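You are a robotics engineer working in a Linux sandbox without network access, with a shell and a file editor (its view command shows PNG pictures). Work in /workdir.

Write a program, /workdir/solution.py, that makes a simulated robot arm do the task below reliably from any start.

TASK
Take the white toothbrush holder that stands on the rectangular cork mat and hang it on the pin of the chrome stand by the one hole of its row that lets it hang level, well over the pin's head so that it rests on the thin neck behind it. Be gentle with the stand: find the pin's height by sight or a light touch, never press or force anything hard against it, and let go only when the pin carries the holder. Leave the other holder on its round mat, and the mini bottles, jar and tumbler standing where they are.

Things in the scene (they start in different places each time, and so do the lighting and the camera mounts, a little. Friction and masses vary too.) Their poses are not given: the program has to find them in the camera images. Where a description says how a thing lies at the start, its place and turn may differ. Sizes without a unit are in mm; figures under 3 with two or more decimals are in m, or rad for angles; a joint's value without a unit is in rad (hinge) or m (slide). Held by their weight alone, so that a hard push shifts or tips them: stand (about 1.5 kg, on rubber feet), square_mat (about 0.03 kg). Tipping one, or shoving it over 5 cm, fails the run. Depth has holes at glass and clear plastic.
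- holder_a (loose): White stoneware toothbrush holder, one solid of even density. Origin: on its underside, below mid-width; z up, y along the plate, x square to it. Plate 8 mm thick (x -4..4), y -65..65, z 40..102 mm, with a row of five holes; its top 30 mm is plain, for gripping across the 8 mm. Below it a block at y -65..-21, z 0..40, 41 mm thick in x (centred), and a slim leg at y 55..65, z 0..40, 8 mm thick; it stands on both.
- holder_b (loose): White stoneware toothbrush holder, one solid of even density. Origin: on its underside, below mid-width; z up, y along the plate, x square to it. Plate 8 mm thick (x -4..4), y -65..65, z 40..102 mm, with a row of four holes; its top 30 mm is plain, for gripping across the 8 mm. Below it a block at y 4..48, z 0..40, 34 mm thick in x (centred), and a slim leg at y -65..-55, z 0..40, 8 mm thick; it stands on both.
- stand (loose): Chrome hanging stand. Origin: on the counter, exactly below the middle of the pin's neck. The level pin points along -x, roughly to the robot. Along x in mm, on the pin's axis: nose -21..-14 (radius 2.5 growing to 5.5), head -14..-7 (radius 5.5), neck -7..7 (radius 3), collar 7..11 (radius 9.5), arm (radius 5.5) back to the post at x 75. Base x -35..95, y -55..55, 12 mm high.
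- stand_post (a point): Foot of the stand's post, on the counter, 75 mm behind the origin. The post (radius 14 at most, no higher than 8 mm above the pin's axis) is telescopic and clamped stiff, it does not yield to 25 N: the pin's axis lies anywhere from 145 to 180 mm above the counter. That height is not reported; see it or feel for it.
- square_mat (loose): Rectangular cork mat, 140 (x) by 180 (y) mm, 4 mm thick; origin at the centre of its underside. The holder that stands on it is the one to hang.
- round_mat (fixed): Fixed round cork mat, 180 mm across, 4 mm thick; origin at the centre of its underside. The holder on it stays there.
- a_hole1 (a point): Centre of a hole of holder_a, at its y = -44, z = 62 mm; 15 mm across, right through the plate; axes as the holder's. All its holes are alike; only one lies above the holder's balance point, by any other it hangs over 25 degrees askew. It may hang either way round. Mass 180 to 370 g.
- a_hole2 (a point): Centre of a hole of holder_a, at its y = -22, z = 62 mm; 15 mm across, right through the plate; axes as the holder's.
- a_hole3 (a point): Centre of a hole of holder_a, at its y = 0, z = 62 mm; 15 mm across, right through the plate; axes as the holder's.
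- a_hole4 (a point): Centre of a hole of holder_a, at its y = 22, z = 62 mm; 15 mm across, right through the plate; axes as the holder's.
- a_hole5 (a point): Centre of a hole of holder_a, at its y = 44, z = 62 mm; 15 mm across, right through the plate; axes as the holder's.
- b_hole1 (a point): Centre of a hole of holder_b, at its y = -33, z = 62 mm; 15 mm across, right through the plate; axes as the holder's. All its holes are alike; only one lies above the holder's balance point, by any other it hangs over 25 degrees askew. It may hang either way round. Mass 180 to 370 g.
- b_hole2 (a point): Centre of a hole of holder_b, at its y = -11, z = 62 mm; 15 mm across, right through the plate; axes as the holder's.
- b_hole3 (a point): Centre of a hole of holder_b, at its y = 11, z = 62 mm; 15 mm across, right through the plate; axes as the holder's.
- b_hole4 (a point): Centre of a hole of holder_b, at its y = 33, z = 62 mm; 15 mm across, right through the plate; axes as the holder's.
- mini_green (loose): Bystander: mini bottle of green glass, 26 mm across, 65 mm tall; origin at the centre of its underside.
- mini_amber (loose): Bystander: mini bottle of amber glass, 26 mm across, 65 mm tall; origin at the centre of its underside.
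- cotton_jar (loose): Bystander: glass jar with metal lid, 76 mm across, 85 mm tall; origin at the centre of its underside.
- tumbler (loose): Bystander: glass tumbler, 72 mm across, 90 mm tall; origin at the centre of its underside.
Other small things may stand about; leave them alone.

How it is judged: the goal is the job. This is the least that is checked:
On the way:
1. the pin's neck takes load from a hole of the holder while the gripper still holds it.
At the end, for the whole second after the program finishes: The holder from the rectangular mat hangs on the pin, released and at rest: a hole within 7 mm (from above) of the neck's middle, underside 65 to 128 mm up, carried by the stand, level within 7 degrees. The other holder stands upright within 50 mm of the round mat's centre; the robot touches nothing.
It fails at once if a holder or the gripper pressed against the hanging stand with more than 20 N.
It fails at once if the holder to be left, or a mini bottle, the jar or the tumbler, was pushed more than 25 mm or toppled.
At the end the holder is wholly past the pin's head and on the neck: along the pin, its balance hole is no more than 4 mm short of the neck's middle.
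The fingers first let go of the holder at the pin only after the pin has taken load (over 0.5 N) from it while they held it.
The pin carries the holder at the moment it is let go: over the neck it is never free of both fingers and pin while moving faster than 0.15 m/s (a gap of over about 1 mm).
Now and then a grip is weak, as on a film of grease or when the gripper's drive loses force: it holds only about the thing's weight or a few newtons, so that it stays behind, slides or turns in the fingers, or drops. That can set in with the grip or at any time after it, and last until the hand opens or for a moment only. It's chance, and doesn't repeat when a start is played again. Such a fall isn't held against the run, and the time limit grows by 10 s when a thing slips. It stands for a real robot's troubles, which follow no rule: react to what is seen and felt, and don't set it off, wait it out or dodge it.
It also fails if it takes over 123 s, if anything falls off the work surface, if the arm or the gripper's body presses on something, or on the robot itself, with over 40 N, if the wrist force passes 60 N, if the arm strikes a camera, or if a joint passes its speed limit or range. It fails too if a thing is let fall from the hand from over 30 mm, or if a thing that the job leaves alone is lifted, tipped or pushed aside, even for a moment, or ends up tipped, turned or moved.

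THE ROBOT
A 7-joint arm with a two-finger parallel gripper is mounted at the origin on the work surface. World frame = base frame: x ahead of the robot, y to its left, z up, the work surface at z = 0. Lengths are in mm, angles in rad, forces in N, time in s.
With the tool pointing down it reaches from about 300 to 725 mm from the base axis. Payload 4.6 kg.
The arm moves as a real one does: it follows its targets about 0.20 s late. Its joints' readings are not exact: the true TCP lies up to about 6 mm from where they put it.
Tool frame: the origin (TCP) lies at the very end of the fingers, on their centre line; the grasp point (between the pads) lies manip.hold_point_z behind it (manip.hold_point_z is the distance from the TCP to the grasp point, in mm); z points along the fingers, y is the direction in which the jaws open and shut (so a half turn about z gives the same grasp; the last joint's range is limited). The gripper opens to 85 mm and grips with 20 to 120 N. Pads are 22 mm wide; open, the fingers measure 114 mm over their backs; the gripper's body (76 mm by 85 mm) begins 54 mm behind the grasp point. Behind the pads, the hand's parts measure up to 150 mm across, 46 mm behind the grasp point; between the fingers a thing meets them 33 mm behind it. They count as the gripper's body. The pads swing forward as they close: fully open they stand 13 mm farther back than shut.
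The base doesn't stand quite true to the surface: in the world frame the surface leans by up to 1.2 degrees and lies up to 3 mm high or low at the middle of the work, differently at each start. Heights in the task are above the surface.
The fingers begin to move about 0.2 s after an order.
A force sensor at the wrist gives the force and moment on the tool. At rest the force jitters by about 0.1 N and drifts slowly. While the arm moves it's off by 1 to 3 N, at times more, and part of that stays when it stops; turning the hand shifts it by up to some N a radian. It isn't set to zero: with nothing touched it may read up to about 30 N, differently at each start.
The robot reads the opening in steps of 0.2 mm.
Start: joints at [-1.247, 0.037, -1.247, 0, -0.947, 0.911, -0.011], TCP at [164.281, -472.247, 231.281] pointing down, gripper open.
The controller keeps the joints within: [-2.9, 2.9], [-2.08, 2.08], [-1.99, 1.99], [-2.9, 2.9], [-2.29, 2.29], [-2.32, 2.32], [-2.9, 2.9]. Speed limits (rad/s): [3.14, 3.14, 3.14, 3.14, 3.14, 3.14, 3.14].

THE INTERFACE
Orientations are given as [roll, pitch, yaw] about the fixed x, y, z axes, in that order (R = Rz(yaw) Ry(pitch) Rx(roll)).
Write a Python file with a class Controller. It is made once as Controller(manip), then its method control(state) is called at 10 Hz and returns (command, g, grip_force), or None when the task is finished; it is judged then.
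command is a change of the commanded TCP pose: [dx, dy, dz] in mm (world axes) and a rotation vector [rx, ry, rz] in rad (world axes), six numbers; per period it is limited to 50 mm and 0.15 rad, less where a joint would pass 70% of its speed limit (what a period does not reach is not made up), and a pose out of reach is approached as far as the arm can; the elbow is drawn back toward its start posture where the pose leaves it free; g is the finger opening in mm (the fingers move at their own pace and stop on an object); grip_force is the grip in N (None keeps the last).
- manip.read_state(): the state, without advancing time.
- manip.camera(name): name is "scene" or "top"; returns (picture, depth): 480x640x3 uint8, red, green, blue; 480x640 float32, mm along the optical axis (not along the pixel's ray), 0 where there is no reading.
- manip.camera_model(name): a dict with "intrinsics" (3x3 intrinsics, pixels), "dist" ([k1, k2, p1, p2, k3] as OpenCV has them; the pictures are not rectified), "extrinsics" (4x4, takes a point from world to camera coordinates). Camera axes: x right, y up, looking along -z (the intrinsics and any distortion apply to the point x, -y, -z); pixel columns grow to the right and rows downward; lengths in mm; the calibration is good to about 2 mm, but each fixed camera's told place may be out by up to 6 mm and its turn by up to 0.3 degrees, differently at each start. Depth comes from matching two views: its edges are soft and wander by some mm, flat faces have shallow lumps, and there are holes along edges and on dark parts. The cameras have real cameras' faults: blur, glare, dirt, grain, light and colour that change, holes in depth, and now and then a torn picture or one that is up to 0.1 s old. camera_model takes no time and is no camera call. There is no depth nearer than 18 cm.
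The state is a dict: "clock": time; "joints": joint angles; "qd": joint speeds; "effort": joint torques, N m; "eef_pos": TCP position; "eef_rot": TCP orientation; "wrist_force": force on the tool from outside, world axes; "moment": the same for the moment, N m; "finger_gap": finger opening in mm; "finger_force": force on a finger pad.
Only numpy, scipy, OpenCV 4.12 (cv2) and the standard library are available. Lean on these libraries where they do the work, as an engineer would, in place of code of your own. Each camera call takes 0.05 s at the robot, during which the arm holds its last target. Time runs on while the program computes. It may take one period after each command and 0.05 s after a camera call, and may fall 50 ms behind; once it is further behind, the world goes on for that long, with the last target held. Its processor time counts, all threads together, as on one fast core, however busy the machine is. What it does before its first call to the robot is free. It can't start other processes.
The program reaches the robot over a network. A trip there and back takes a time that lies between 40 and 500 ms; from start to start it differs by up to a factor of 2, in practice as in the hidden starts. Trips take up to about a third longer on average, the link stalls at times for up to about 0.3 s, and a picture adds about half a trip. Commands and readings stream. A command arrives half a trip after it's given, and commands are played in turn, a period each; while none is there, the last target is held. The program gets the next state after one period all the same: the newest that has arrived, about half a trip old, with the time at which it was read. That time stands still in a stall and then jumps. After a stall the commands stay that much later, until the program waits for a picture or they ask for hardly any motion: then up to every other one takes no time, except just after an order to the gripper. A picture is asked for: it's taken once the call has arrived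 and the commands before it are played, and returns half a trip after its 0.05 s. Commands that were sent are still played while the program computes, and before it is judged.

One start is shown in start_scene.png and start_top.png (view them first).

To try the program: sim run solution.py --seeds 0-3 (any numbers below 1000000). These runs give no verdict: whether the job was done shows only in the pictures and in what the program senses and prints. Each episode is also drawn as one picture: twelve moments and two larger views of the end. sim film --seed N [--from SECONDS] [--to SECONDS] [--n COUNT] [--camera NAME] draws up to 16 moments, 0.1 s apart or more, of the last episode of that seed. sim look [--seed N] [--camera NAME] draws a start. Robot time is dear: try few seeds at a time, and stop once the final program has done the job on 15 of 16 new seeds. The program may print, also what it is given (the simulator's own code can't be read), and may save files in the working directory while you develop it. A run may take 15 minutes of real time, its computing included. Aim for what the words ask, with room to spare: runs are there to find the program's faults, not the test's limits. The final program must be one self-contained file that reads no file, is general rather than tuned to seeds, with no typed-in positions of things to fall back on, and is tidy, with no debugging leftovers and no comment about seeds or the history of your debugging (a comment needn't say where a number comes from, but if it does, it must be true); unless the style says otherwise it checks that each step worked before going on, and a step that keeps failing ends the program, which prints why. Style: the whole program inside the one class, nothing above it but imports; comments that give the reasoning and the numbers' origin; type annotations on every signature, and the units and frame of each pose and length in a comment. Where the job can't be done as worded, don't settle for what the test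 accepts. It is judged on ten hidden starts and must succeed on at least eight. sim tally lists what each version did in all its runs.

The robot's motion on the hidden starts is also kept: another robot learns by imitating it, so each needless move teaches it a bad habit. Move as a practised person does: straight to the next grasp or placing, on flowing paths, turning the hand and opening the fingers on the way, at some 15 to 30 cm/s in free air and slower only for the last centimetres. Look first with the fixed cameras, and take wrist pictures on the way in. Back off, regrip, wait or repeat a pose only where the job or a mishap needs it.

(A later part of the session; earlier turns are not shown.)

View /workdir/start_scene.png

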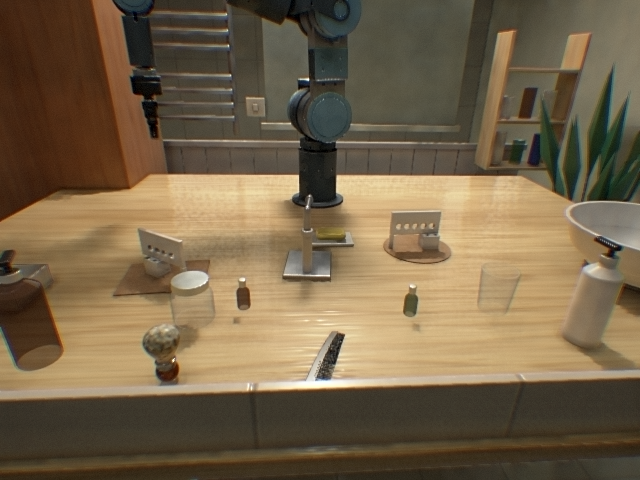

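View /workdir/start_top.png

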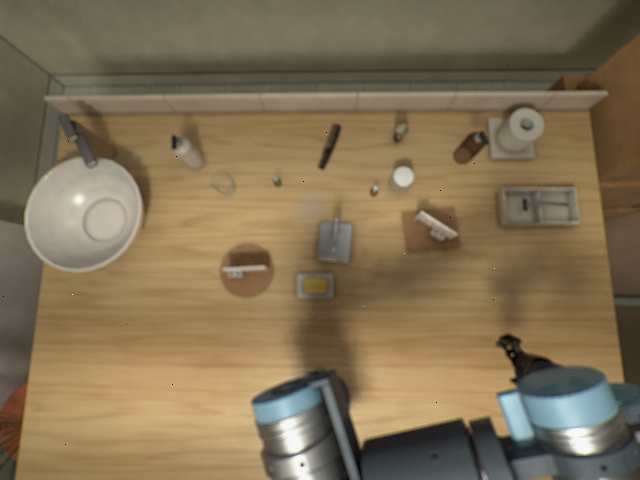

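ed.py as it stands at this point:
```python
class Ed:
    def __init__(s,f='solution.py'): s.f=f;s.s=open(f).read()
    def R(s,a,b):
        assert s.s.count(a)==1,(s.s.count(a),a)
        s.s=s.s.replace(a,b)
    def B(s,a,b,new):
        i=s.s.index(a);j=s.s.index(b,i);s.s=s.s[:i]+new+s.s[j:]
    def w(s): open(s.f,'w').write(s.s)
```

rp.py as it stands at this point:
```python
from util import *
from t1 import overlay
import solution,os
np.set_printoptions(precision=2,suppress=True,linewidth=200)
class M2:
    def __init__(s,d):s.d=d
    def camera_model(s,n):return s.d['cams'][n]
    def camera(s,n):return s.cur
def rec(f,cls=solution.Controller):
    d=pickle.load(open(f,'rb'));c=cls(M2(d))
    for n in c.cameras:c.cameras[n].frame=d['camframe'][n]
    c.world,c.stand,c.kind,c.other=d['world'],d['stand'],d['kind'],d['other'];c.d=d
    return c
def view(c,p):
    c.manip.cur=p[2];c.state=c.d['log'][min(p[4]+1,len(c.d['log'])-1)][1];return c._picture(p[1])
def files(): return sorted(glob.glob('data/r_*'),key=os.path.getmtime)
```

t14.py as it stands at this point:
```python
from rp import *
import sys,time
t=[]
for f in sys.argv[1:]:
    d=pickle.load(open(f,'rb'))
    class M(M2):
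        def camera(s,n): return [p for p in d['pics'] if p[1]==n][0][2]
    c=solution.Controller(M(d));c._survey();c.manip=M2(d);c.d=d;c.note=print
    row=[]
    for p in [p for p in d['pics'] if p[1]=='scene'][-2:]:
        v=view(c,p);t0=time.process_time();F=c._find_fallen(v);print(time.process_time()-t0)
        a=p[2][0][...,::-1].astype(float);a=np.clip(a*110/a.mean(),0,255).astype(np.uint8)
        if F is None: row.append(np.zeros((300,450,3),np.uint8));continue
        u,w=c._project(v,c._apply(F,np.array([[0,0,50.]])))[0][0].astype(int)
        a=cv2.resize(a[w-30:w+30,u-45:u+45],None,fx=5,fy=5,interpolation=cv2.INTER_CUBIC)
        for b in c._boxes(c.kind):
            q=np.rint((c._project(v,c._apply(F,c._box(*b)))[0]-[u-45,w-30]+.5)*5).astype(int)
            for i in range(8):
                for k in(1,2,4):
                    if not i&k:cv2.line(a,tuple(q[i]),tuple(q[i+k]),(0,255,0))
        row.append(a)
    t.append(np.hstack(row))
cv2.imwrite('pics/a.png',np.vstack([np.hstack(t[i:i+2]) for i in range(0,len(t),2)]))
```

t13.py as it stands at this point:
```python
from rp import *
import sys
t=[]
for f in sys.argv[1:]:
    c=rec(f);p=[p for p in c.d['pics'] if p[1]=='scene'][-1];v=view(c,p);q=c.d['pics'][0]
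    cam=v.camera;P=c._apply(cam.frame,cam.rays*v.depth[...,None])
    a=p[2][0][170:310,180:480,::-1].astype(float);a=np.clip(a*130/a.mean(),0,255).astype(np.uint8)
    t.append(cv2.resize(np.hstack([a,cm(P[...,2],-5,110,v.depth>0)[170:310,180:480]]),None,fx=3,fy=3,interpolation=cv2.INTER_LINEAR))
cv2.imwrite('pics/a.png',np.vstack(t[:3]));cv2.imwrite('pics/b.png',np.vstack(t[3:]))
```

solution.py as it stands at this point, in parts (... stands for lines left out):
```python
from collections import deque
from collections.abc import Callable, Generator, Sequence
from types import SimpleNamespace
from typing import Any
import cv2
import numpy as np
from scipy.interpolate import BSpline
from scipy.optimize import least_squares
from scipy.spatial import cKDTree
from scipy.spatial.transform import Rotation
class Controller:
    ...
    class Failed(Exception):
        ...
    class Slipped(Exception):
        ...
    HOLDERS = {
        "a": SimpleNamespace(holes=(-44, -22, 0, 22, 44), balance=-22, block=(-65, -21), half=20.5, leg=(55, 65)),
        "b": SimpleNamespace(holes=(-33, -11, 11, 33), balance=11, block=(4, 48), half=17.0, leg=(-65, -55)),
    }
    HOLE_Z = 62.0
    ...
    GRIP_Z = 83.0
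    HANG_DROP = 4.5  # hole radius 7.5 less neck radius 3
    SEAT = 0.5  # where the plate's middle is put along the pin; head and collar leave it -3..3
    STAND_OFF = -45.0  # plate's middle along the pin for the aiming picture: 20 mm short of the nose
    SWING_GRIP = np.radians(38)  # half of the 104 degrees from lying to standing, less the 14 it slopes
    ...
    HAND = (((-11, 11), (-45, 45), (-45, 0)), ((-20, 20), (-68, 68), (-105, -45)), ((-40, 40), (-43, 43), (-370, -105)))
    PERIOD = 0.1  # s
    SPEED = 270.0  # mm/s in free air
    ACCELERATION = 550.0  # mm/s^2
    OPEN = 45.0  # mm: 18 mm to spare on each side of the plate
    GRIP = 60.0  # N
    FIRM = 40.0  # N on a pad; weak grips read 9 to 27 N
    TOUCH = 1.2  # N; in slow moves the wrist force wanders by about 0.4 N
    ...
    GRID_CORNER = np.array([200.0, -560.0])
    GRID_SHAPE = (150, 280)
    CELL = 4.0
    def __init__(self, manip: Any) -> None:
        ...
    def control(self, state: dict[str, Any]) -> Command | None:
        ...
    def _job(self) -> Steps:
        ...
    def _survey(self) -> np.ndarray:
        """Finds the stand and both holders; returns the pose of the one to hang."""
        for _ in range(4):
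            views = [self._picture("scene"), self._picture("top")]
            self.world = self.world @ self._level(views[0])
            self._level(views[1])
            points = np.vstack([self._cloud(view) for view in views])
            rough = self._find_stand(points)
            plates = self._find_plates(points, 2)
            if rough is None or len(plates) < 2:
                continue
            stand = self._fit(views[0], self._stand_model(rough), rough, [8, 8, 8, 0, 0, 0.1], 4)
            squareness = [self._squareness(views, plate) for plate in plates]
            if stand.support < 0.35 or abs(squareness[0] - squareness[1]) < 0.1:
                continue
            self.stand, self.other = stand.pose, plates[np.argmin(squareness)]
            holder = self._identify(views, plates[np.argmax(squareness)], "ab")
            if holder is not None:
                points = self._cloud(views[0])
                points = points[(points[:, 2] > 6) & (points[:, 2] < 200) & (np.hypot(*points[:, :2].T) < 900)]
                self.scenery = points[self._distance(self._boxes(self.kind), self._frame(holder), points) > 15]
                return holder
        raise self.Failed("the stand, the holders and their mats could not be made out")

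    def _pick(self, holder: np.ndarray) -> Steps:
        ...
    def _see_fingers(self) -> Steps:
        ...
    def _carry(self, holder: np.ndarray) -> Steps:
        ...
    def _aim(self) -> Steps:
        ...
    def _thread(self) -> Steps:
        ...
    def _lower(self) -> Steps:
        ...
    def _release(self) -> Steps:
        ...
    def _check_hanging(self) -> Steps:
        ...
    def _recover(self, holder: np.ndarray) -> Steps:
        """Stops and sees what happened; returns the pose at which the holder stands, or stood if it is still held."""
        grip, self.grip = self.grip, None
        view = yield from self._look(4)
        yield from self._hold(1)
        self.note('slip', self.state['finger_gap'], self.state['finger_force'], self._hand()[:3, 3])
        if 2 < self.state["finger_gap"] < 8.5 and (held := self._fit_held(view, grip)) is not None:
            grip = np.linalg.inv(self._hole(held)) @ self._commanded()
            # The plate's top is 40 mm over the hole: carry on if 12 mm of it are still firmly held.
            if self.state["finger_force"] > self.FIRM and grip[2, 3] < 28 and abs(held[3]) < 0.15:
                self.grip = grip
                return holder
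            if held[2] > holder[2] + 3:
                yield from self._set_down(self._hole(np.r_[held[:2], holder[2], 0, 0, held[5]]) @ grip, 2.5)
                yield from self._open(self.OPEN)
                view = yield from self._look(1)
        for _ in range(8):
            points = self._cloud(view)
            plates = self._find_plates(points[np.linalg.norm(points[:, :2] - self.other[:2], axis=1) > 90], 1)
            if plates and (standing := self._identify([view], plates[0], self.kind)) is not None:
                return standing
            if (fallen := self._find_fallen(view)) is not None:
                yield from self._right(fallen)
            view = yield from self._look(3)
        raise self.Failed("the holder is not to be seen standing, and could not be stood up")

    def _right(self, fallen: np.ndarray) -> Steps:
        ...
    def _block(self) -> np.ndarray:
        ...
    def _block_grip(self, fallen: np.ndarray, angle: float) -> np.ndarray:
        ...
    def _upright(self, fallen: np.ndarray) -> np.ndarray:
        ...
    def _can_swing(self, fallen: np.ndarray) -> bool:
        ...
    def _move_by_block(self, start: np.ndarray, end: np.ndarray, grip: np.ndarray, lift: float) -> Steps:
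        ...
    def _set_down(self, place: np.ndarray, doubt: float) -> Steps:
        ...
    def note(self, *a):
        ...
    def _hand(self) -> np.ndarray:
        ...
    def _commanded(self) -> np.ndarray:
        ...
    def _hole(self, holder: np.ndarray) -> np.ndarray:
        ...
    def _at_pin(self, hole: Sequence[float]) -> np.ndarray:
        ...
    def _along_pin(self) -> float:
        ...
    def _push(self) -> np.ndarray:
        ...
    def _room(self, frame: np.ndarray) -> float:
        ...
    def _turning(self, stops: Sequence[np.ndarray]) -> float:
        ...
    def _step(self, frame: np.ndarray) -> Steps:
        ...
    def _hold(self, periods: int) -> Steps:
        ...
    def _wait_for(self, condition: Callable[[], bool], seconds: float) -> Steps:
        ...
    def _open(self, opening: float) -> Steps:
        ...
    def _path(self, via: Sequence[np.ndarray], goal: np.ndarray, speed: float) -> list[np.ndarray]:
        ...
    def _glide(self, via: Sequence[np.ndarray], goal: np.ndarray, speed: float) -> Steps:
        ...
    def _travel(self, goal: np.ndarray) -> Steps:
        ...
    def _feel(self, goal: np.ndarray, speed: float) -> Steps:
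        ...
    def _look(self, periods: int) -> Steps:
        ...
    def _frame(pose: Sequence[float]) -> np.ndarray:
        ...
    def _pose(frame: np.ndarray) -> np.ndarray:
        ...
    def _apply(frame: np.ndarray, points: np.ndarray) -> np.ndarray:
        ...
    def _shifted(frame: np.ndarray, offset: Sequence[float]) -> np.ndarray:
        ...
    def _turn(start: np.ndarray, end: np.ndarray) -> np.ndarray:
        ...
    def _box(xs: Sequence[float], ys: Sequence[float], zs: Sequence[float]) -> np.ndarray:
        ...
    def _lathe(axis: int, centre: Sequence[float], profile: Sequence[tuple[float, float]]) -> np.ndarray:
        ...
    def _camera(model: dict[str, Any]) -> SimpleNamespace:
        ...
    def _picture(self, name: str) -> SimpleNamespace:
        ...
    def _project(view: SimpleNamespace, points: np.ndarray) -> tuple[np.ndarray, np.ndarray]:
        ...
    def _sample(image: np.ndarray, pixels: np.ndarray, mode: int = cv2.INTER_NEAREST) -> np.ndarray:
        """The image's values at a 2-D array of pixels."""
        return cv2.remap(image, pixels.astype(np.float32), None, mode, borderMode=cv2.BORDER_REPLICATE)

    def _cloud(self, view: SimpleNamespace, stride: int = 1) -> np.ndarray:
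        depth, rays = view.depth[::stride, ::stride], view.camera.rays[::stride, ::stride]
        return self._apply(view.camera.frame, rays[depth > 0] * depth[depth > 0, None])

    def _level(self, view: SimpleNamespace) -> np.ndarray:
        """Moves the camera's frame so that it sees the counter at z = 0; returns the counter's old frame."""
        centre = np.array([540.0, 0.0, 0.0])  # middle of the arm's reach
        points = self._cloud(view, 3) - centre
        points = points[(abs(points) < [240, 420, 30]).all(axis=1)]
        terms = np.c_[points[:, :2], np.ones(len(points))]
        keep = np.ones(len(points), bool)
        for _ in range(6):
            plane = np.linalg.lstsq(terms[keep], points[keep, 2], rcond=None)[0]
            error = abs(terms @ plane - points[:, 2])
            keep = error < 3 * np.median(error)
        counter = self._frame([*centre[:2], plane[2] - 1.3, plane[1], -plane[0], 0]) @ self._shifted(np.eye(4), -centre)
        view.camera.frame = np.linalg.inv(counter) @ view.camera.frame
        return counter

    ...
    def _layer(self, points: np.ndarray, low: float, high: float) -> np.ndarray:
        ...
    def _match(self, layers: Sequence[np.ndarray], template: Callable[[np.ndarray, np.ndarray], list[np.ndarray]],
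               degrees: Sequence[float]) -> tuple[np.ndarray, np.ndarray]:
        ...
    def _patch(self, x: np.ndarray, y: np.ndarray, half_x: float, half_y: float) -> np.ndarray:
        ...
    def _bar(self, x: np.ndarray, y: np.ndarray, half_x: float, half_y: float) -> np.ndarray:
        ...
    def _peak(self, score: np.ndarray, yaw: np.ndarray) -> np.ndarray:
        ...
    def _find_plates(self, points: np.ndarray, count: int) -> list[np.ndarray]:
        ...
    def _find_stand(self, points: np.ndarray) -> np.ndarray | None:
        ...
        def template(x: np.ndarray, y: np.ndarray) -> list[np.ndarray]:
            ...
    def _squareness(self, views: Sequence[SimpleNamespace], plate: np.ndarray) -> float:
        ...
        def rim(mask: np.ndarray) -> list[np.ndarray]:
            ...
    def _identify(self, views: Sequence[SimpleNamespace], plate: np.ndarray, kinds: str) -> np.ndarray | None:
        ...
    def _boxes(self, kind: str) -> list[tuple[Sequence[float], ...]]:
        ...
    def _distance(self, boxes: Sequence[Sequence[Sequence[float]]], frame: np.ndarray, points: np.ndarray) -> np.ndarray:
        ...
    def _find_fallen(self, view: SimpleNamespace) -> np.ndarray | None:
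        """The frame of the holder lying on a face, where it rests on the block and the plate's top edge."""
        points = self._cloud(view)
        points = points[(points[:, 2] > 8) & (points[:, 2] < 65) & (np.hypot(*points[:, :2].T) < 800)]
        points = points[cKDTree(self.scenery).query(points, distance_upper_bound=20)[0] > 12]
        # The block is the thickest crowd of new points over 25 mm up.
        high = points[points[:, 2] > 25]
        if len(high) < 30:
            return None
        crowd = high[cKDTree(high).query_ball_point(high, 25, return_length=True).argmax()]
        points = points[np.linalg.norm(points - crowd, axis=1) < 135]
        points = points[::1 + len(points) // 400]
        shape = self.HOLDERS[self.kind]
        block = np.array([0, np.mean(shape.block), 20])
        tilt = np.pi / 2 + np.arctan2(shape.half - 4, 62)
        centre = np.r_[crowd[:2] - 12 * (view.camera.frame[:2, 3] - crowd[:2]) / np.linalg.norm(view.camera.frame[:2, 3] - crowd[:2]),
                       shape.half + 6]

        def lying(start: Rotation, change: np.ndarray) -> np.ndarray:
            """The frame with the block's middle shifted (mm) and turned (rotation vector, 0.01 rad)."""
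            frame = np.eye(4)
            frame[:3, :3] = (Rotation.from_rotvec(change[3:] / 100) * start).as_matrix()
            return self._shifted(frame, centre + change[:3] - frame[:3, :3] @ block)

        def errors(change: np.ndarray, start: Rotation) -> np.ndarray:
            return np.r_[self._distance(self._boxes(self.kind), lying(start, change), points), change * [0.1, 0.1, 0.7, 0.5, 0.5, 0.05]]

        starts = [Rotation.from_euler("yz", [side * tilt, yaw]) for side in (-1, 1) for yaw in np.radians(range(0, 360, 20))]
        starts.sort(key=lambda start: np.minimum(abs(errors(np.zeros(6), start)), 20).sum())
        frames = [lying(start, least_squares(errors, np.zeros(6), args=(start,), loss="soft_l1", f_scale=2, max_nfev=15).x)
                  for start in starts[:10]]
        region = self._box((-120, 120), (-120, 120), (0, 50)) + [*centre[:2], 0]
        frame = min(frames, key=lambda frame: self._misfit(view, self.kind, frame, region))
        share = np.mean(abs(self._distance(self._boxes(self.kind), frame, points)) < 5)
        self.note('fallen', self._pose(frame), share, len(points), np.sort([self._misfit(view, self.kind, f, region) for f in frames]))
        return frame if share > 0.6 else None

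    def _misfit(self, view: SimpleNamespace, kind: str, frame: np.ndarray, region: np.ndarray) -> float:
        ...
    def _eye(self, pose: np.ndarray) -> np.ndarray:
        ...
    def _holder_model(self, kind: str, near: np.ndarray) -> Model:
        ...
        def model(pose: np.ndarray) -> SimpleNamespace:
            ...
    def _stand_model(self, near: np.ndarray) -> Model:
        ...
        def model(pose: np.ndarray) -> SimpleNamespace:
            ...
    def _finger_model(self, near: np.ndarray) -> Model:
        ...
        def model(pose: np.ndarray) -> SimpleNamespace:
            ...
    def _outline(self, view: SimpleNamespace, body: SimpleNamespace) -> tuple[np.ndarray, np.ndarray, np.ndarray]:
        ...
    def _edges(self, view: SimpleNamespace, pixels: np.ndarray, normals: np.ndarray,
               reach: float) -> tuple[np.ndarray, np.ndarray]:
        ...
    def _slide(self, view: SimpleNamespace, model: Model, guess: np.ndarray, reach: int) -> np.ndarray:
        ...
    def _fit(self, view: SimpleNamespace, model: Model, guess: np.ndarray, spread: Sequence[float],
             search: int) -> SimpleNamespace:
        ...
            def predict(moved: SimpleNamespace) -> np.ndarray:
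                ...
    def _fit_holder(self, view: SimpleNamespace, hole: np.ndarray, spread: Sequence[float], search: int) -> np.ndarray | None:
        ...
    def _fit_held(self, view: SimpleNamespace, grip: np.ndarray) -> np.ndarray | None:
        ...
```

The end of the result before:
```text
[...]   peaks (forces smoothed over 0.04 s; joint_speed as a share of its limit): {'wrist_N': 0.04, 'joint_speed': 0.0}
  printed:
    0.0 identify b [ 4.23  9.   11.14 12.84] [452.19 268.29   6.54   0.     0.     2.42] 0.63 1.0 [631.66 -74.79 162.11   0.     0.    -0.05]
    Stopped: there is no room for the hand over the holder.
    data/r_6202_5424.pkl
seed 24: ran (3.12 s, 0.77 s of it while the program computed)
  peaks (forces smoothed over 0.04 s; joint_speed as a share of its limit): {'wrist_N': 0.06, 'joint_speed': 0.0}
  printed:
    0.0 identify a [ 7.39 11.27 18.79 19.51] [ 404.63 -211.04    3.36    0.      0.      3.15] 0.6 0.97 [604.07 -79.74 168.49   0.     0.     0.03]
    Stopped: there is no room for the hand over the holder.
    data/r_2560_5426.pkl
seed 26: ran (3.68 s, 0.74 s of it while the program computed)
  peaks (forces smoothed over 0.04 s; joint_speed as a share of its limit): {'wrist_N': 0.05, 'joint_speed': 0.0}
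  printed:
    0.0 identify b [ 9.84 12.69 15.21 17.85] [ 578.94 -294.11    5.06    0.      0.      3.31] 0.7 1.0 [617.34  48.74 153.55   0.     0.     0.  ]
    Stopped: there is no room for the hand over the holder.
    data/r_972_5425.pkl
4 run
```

```bash
cd /workdir; export OMP_NUM_THREADS=1 OPENBLAS_NUM_THREADS=1; python3 - <<'E'
from ed import Ed
e=Ed()
e.B("                points = self._cloud(views[0])\n","                return holder\n",'''                points = self._solid_cloud(views[0])
                self.scenery = points[self._distance(self._boxes(self.kind), self._frame(holder), points) > 25]
''')
e.R("    def _level(",'''    def _solid_cloud(self, view: SimpleNamespace) -> np.ndarray:
        """The points on things that stand up within reach, without the strays that soft depth edges leave."""
        points = self._cloud(view)
        points = points[(points[:, 2] > 8) & (points[:, 2] < 200) & (np.hypot(*points[:, :2].T) < 820)]
        return points[cKDTree(points).query(points, [12])[0][:, 0] < 9]

    def _level(''')
e.R('''        points = self._cloud(view)
        points = points[(points[:, 2] > 8) & (points[:, 2] < 65) & (np.hypot(*points[:, :2].T) < 800)]
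''','''        points = self._solid_cloud(view)
        points = points[points[:, 2] < 65]
''')
e.w()
E
cat > t15.py <<'E'
from rp import *
import sys,time
for f in sys.argv[1:]:
    d=pickle.load(open(f,'rb'))
    class M(M2):
        def camera(s,n): return [p for p in d['pics'] if p[1]==n][0][2]
    c=solution.Controller(M(d));t0=time.process_time();h=c._survey();c.manip=M2(d);c.d=d;c.note=print
    print(f,len(c.scenery),time.process_time()-t0,'room',c._room(c._hole(h)@c._frame([0,0,21,np.pi,0,np.pi/2])))
    img=np.zeros((600,1200,3),np.uint8)
    for q in c.scenery: cv2.circle(img,(int(600-q[1]),int(800-q[0])),1,(255,min(255,int(q[2]*3)),0))
    if len(d['pics'])>3:
        v=view(c,[p for p in d['pics'] if p[1]=='scene'][-1]);c.target=d['log'][-1][2];F=c._find_fallen(v)
        if F is None: continue
        for q in c._apply(F,np.vstack([c._box(*b) for b in c._boxes(c.kind)])): cv2.circle(img,(int(600-q[1]),int(800-q[0])),2,(0,0,255))
        print(' rooms',[round(c._room(F@c._block_grip(F,a))) for a in(0,.2,-.25,-.5)],c._can_swing(F))
        c._move_by_block=lambda a,b,g,l:print(' ->',c._apply(b,c._block()),c._pose(b)) or []
        t0=time.process_time()
        try:list(c._right(F))
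        except Exception as x:print(repr(x))
        print(time.process_time()-t0)
    cv2.imwrite('pics/a.png',img)
E
python3 t15.py data/r_6202* data/r_2560* data/r_872* data/r_972* data/r_226_* data/r_5301*;  python3 t13.py data/r_5301* data/r_5301* 2>/dev/null; cp pics/a.png pics/b.png; python3 t15.py data/r_5301_5427.pkl >/dev/null
```

View /workdir/pics/a.png

View /workdir/pics/b.png

```text
data/r_6202_29221.pkl 7739 0.8528795419999999 room 204.97280773508112
fallen [507.46  87.74  18.62   2.38   1.52  -1.05] 0.9959349593495935 246 [6.52 6.53 6.57 6.57 7.72 7.72 7.72 7.73 8.81 8.82]
 rooms [65, 56, 76, 65] False
The holder has fallen over: moving it to a clear spot.
 -> [459.73  97.72  18.54] [488.7   86.51  18.26   2.38   1.52  -2.13]
0.014832744000000009
data/r_6202_5424.pkl 7731 0.8554885010000002 room 206.8027068834023
data/r_2560_30389.pkl 6831 0.7989946130000001 room 136.7459125755148
fallen [ 355.05 -242.43   26.49   -3.05    1.33    0.25] 0.9769230769230769 260 [ 8.02  8.19  8.2   8.57  8.63  8.68  8.72  9.23  9.93 10.11]
 rooms [134, 139, 129, 124] False
The holder has fallen over: moving it to a clear spot.
 -> [ 337.75 -195.     26.7 ] [ 383.31 -202.25   29.79   -3.05    1.33    1.14]
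0.012549184999999685
data/r_2560_5426.pkl 6871 0.7740023200000001 room 136.95814899579335
data/r_872_30700.pkl 6539 0.7591349090000001 room 223.38060772247496
fallen [288.35 354.94  26.81  -2.99   1.36   0.57] 0.9886363636363636 176 [6.95 6.97 6.98 7.01 7.36 7.37 7.38 7.38 7.92 8.74]
 rooms [218, 218, 219, 220] False
The holder has fallen over: moving it to a clear spot.
 -> [287.73 319.55  22.62] [317.41 327.65  26.92  -2.99   1.36  -0.59]
0.011746555000000214
data/r_972_31019.pkl 6606 0.7689913449999999 room 53.40121992889633
fallen [534.68  44.69  24.65  -2.99   1.37  -0.55] 0.9941860465116279 344 [ 9.02  9.02  9.02  9.03  9.25  9.25  9.41 10.38 10.67 10.68]
 rooms [53, 54, 31, 23] False
The holder has fallen over: moving it to a clear spot.
 -> [392.82 174.9   22.09] [423.25 170.21  26.26  -2.99   1.37  -1.01]
0.04085563599999986
data/r_972_5425.pkl 6366 0.8030857329999987 room 55.3747285030432
data/r_226_31386.pkl 7944 0.7895035280000009 room 191.89504434405552
fallen [533.92  94.08  29.06   3.12   1.32   0.2 ] 1.0 126 [ 9.54  9.55  9.68  9.68  9.69  9.87  9.87  9.92 10.16 10.44]
 rooms [108, 87, 96, 82] False
The holder has fallen over: moving it to a clear spot.
 -> [429.37 191.17  25.71] [396.8  158.65  30.18   3.12   1.32  -1.17]
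0.029429177999999112
data/r_5301_29220.pkl 6916 0.8000047220000006 room 213.886395133177
fallen [ 526.1  -137.51   28.48   -3.13    1.32    0.11] 0.9952380952380953 210 [10.3  10.3  10.51 10.55 10.78 11.09 11.42 11.43 11.67 12.27]
 rooms [36, 58, 6, -32] False
The holder has fallen over: moving it to a clear spot.
 -> [392.82 174.9   25.66] [360.23 142.37  29.86  -3.13   1.32  -1.15]
0.060377407000000716
data/r_5301_5427.pkl 6916 0.7454113239999991 room 213.886395133177
```

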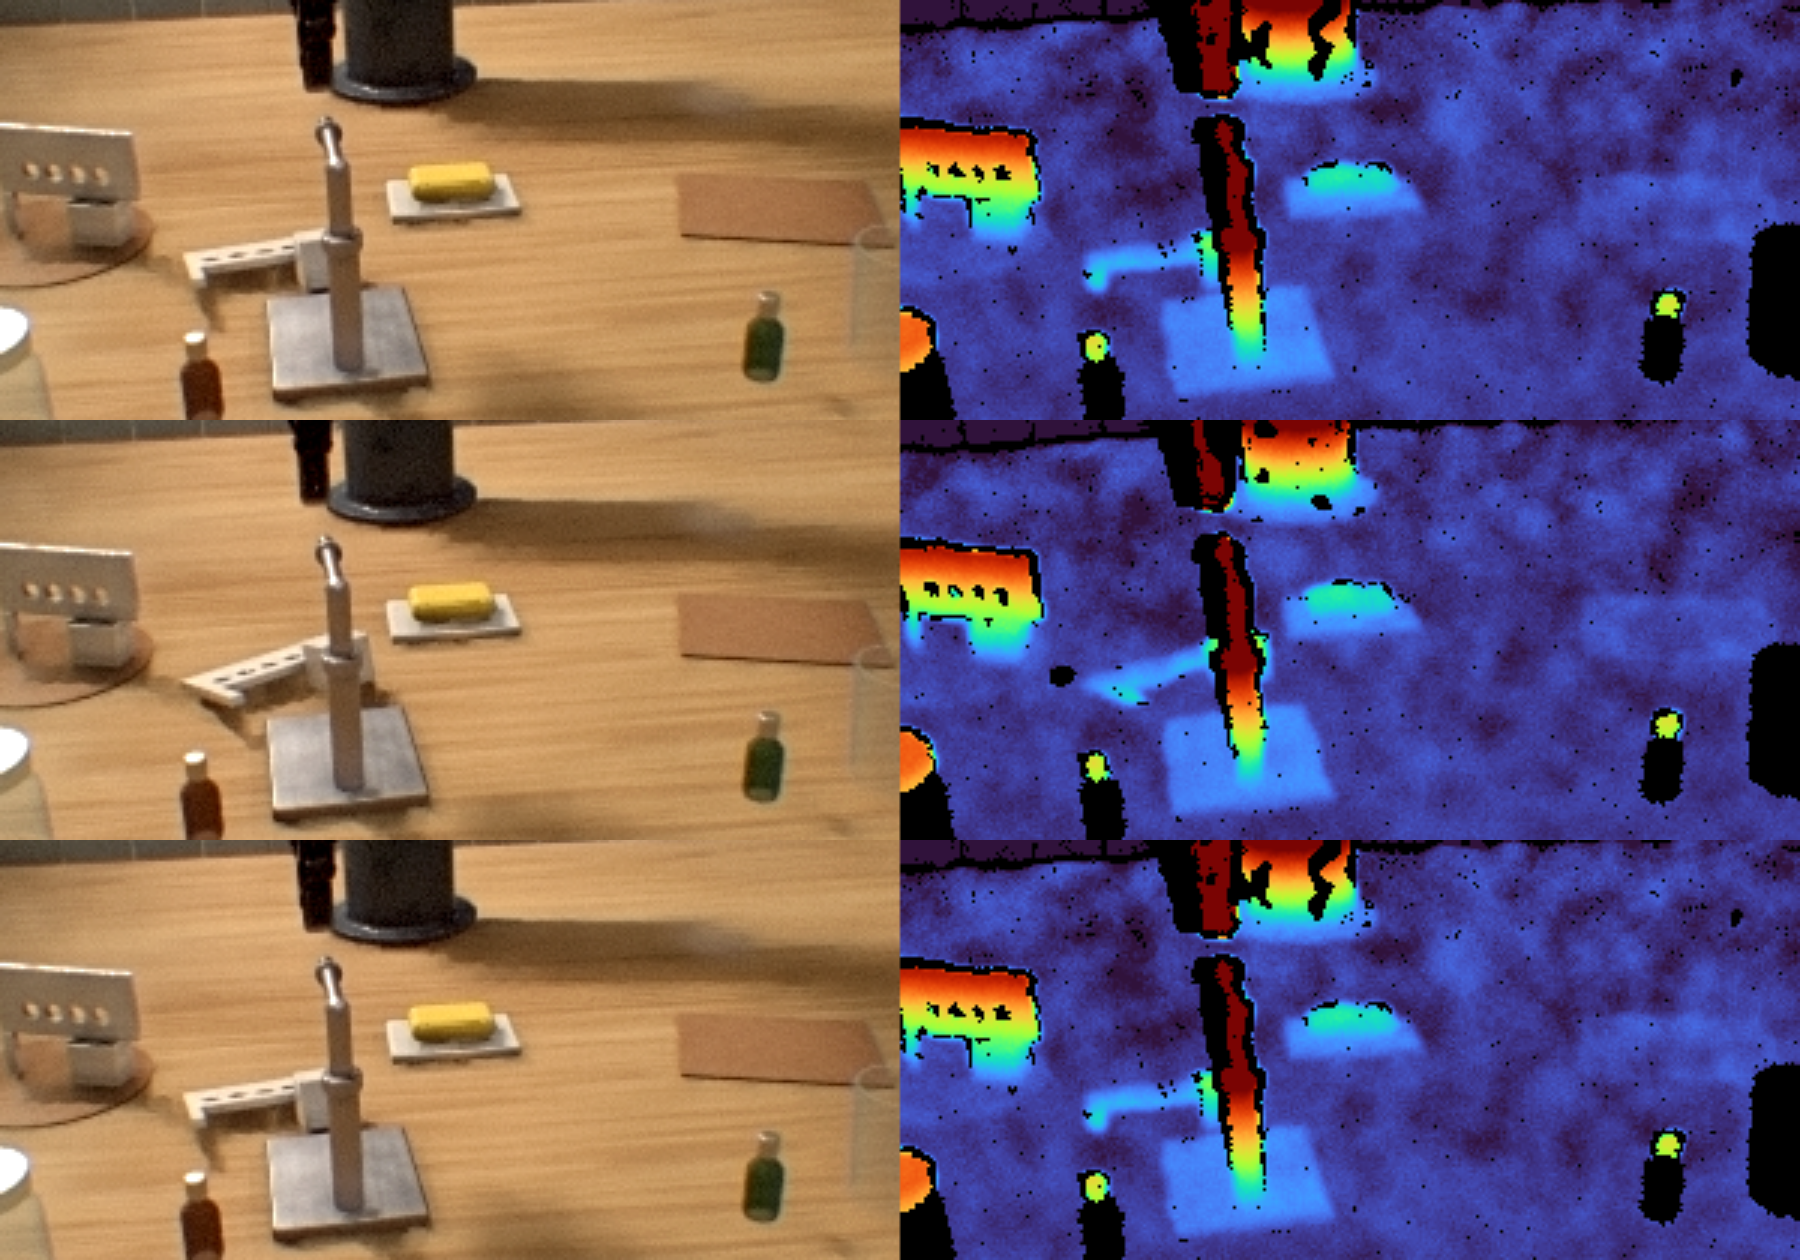

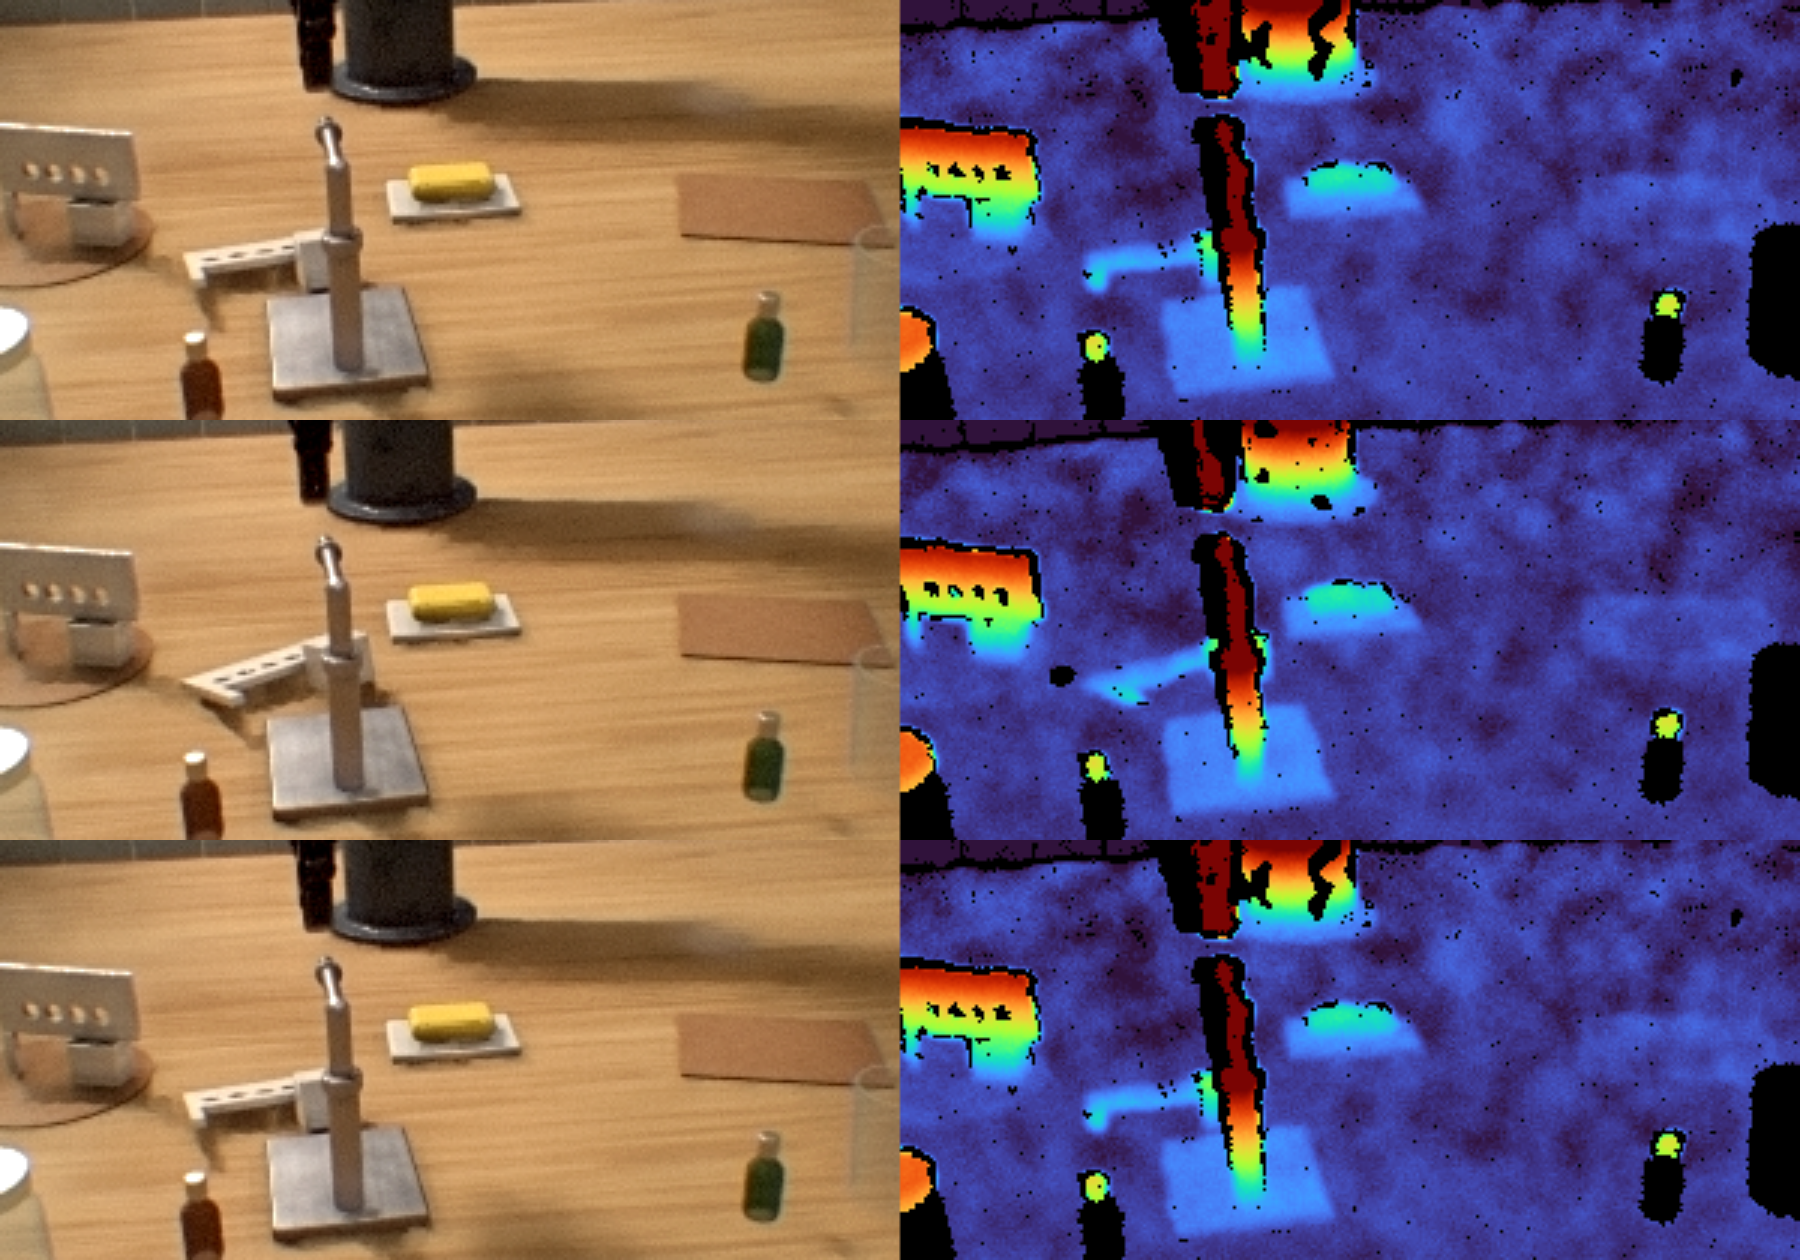

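```bash
cd /workdir; export OMP_NUM_THREADS=1 OPENBLAS_NUM_THREADS=1; python3 - <<'E'
from ed import Ed
e=Ed()
e.R("query(points, [12])[0][:, 0] < 9]","query(points, [10])[0][:, 0] < 10]")
e.B("        # The block is the thickest","    def _misfit",'''        if len(points) < 60:
            return None
        crowd = points[cKDTree(points).query_ball_point(points, 50, return_length=True).argmax()]
        points = points[np.linalg.norm(points - crowd, axis=1) < 130]
        points = points[::1 + len(points) // 300]
        middle, boxes, half = points.mean(axis=0), self._boxes(self.kind), self.HOLDERS[self.kind].half
        slope = np.arctan2(half - 4, 62)

        def lying(change: np.ndarray, start: np.ndarray) -> np.ndarray:
            """A frame shifted (mm) and turned about the points' middle (rotation vector, 0.01 rad)."""
            turn = np.eye(4)
            turn[:3, :3] = Rotation.from_rotvec(change[3:] / 100).as_matrix()
            return self._shifted(turn @ self._shifted(start, -middle), middle + change[:3])

        def errors(change: np.ndarray, start: np.ndarray) -> np.ndarray:
            """The points' distances from the holder, and a pull toward its resting height and slope."""
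            return np.r_[self._distance(boxes, lying(change, start), points), change * [0.05, 0.05, 1, 0.7, 0.7, 0.03]]

        starts = []
        for side in (-1, 1):
            for yaw in np.radians(range(0, 360, 20)):
                frame = self._frame([0, 0, 0, 0, side * (np.pi / 2 + slope), yaw])
                frame[2, 3] = half * np.cos(slope) + 40 * np.sin(slope) + 1
                # What shows of it may be mostly block or mostly plate, so try several middles.
                tries = [self._shifted(frame, (middle - self._apply(frame, spot)) * [1, 1, 0])
                         for spot in self._box([0], (-30, -15, 0, 15, 30), (20, 35, 50))]
                costs = [np.minimum(abs(self._distance(boxes, start, points[::3])), 15).sum() for start in tries]
                starts.append((min(costs), tries[np.argmin(costs)]))
        frames = [lying(least_squares(errors, np.zeros(6), args=(start,), loss="soft_l1", f_scale=2, max_nfev=15).x, start)
                  for _, start in sorted(starts, key=lambda start: start[0])[:10]]
        region = self._box((-120, 120), (-120, 120), (0, 50)) + middle * [1, 1, 0]
        frame = min(frames, key=lambda frame: self._misfit(view, self.kind, frame, region))
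        share = np.mean(abs(self._distance(boxes, frame, points)) < 5)
        self.note('fallen', self._pose(frame), share, len(points), np.sort([self._misfit(view, self.kind, f, region) for f in frames]))
        return frame if share > 0.8 else None

''')
e.w()
E
python3 t15.py data/r_6202* data/r_2560* data/r_972* data/r_5301* | grep -v fallen; python3 t14.py data/r_5301* data/r_6202_29* data/r_2560_30* data/r_872* data/r_972_31* data/r_226_* data/r_226_*
```

View /workdir/pics/a.png

```text
data/r_6202_29221.pkl 8950 0.7645442550000001 room 206.0236011419711
 rooms [64, 56, 74, 60] False
 -> [447.   145.24  18.5 ] [476.98 137.11  18.07   2.27   1.52  -2.13]
0.022119900999999942
data/r_6202_5424.pkl 8991 0.7548083799999998 room 206.38389151906628
data/r_2560_30389.pkl 8042 0.7452609730000002 room 136.7459125755148
 rooms [128, 133, 123, 117] False
 -> [ 337.75 -195.     31.43] [ 383.22 -202.48   35.27   -3.05    1.27    1.13]
0.014406365000000143
data/r_2560_5426.pkl 8162 0.7386506460000004 room 136.95814899579335
data/r_972_31019.pkl 7791 0.7625501459999997 room 48.95707106276061
 rooms [53, 56, 30, 22] False
 -> [392.82 174.9   22.09] [423.26 170.23  26.18  -3.02   1.37  -1.03]
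0.0383843559999999
data/r_972_5425.pkl 7576 0.7595058659999996 room 52.75426507852937
data/r_5301_29220.pkl 8196 0.7691448119999995 room 212.00217710047556
 rooms [33, 55, 1, -36] False
 -> [392.82 174.9   25.17] [360.33 142.25  29.24   3.09   1.35  -1.2 ]
0.06648416399999935
data/r_5301_5427.pkl 8196 0.766463516 room 212.00217710047556
 rooms [49, 45, 27, 2] False
 -> [429.37 191.17  25.79] [461.81 223.72  30.81   3.03   1.34   1.88]
0.08075487800000047
fallen [ 525.7  -139.38   27.6    -3.1     1.32    0.16] 1.0 151 [10.56 11.07 11.7  11.98 12.01 12.11 12.13 12.33 12.34 12.39]
0.3551581640000001
fallen [ 526.57 -138.75   26.6     3.09    1.35    0.09] 0.9933774834437086 151 [10.5  10.86 11.38 11.39 11.75 11.95 12.07 12.25 12.36 12.47]
0.36612488899999995
fallen [ 505.07 -117.87   27.1     3.07    1.34    0.45] 0.9880239520958084 167 [10.08 10.09 10.09 10.75 10.76 11.53 11.79 11.89 12.01 12.34]
0.3495271259999999
fallen [ 504.31 -117.34   26.97    3.03    1.34    0.46] 1.0 161 [10.38 10.65 10.98 10.99 11.38 11.88 12.14 12.31 12.34 12.57]
0.3433990370000002
fallen [507.38  85.42  17.85   2.32   1.53  -1.13] 0.985981308411215 214 [6.55 6.59 6.63 7.74 7.84 8.14 8.15 8.17 8.22 8.3 ]
0.37493210600000015
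fallen [508.77  86.3   18.23   2.27   1.52  -1.22] 0.9817351598173516 219 [6.26 6.27 6.27 6.27 7.18 7.36 7.39 7.4  7.86 8.6 ]
0.3881957610000004
fallen [ 356.04 -238.47   26.77   -3.05    1.34    0.32] 0.9874213836477987 159 [ 8.46  8.46  9.57 10.46 10.46 10.46 10.47 10.47 10.51 10.99]
0.2972703560000003
fallen [ 354.19 -235.91   29.51   -3.05    1.27    0.27] 0.9869281045751634 153 [7.46 7.47 8.31 9.14 9.18 9.18 9.24 9.48 9.49 9.65]
0.29223180800000037
fallen [279.84 354.2   23.54   3.07   1.37   0.54] 0.991304347826087 230 [6.64 6.65 6.65 7.21 7.21 7.22 7.87 7.88 8.2  8.26]
0.3145595779999999
fallen [286.   355.36  23.89   3.05   1.37   0.4 ] 0.9831932773109243 238 [6.76 6.77 6.78 6.78 7.32 7.33 7.33 8.04 8.11 8.34]
0.3289964439999995
fallen [535.89  43.67  23.67  -2.95   1.36  -0.57] 0.9951456310679612 206 [ 9.13  9.14  9.14  9.21  9.75  9.75 10.5  10.51 10.65 10.7 ]
0.37217032700000097
fallen [534.63  44.99  24.91  -3.02   1.37  -0.56] 0.9906542056074766 214 [ 9.04  9.05  9.05  9.25  9.26  9.29  9.91 10.43 10.48 10.5 ]
0.37568915599999997
fallen [528.99  91.56  30.22  -3.07   1.3    0.16] 0.9894736842105263 190 [ 8.6   8.6   8.6   8.71  8.76  9.71  9.74  9.75 10.3  10.35]
0.33183464200000046
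fallen [529.53  89.25  27.83  -3.08   1.34   0.11] 0.9814814814814815 216 [ 9.93 10.16 10.65 11.04 11.05 11.06 11.1  11.1  11.25 12.14]
0.31937531700000044
fallen [528.99  91.56  30.22  -3.07   1.3    0.16] 0.9894736842105263 190 [ 8.6   8.6   8.6   8.71  8.76  9.71  9.74  9.75 10.3  10.35]
0.3492553059999999
fallen [529.53  89.25  27.83  -3.08   1.34   0.11] 0.9814814814814815 216 [ 9.93 10.16 10.65 11.04 11.05 11.06 11.1  11.1  11.25 12.14]
0.34579779699999946
```

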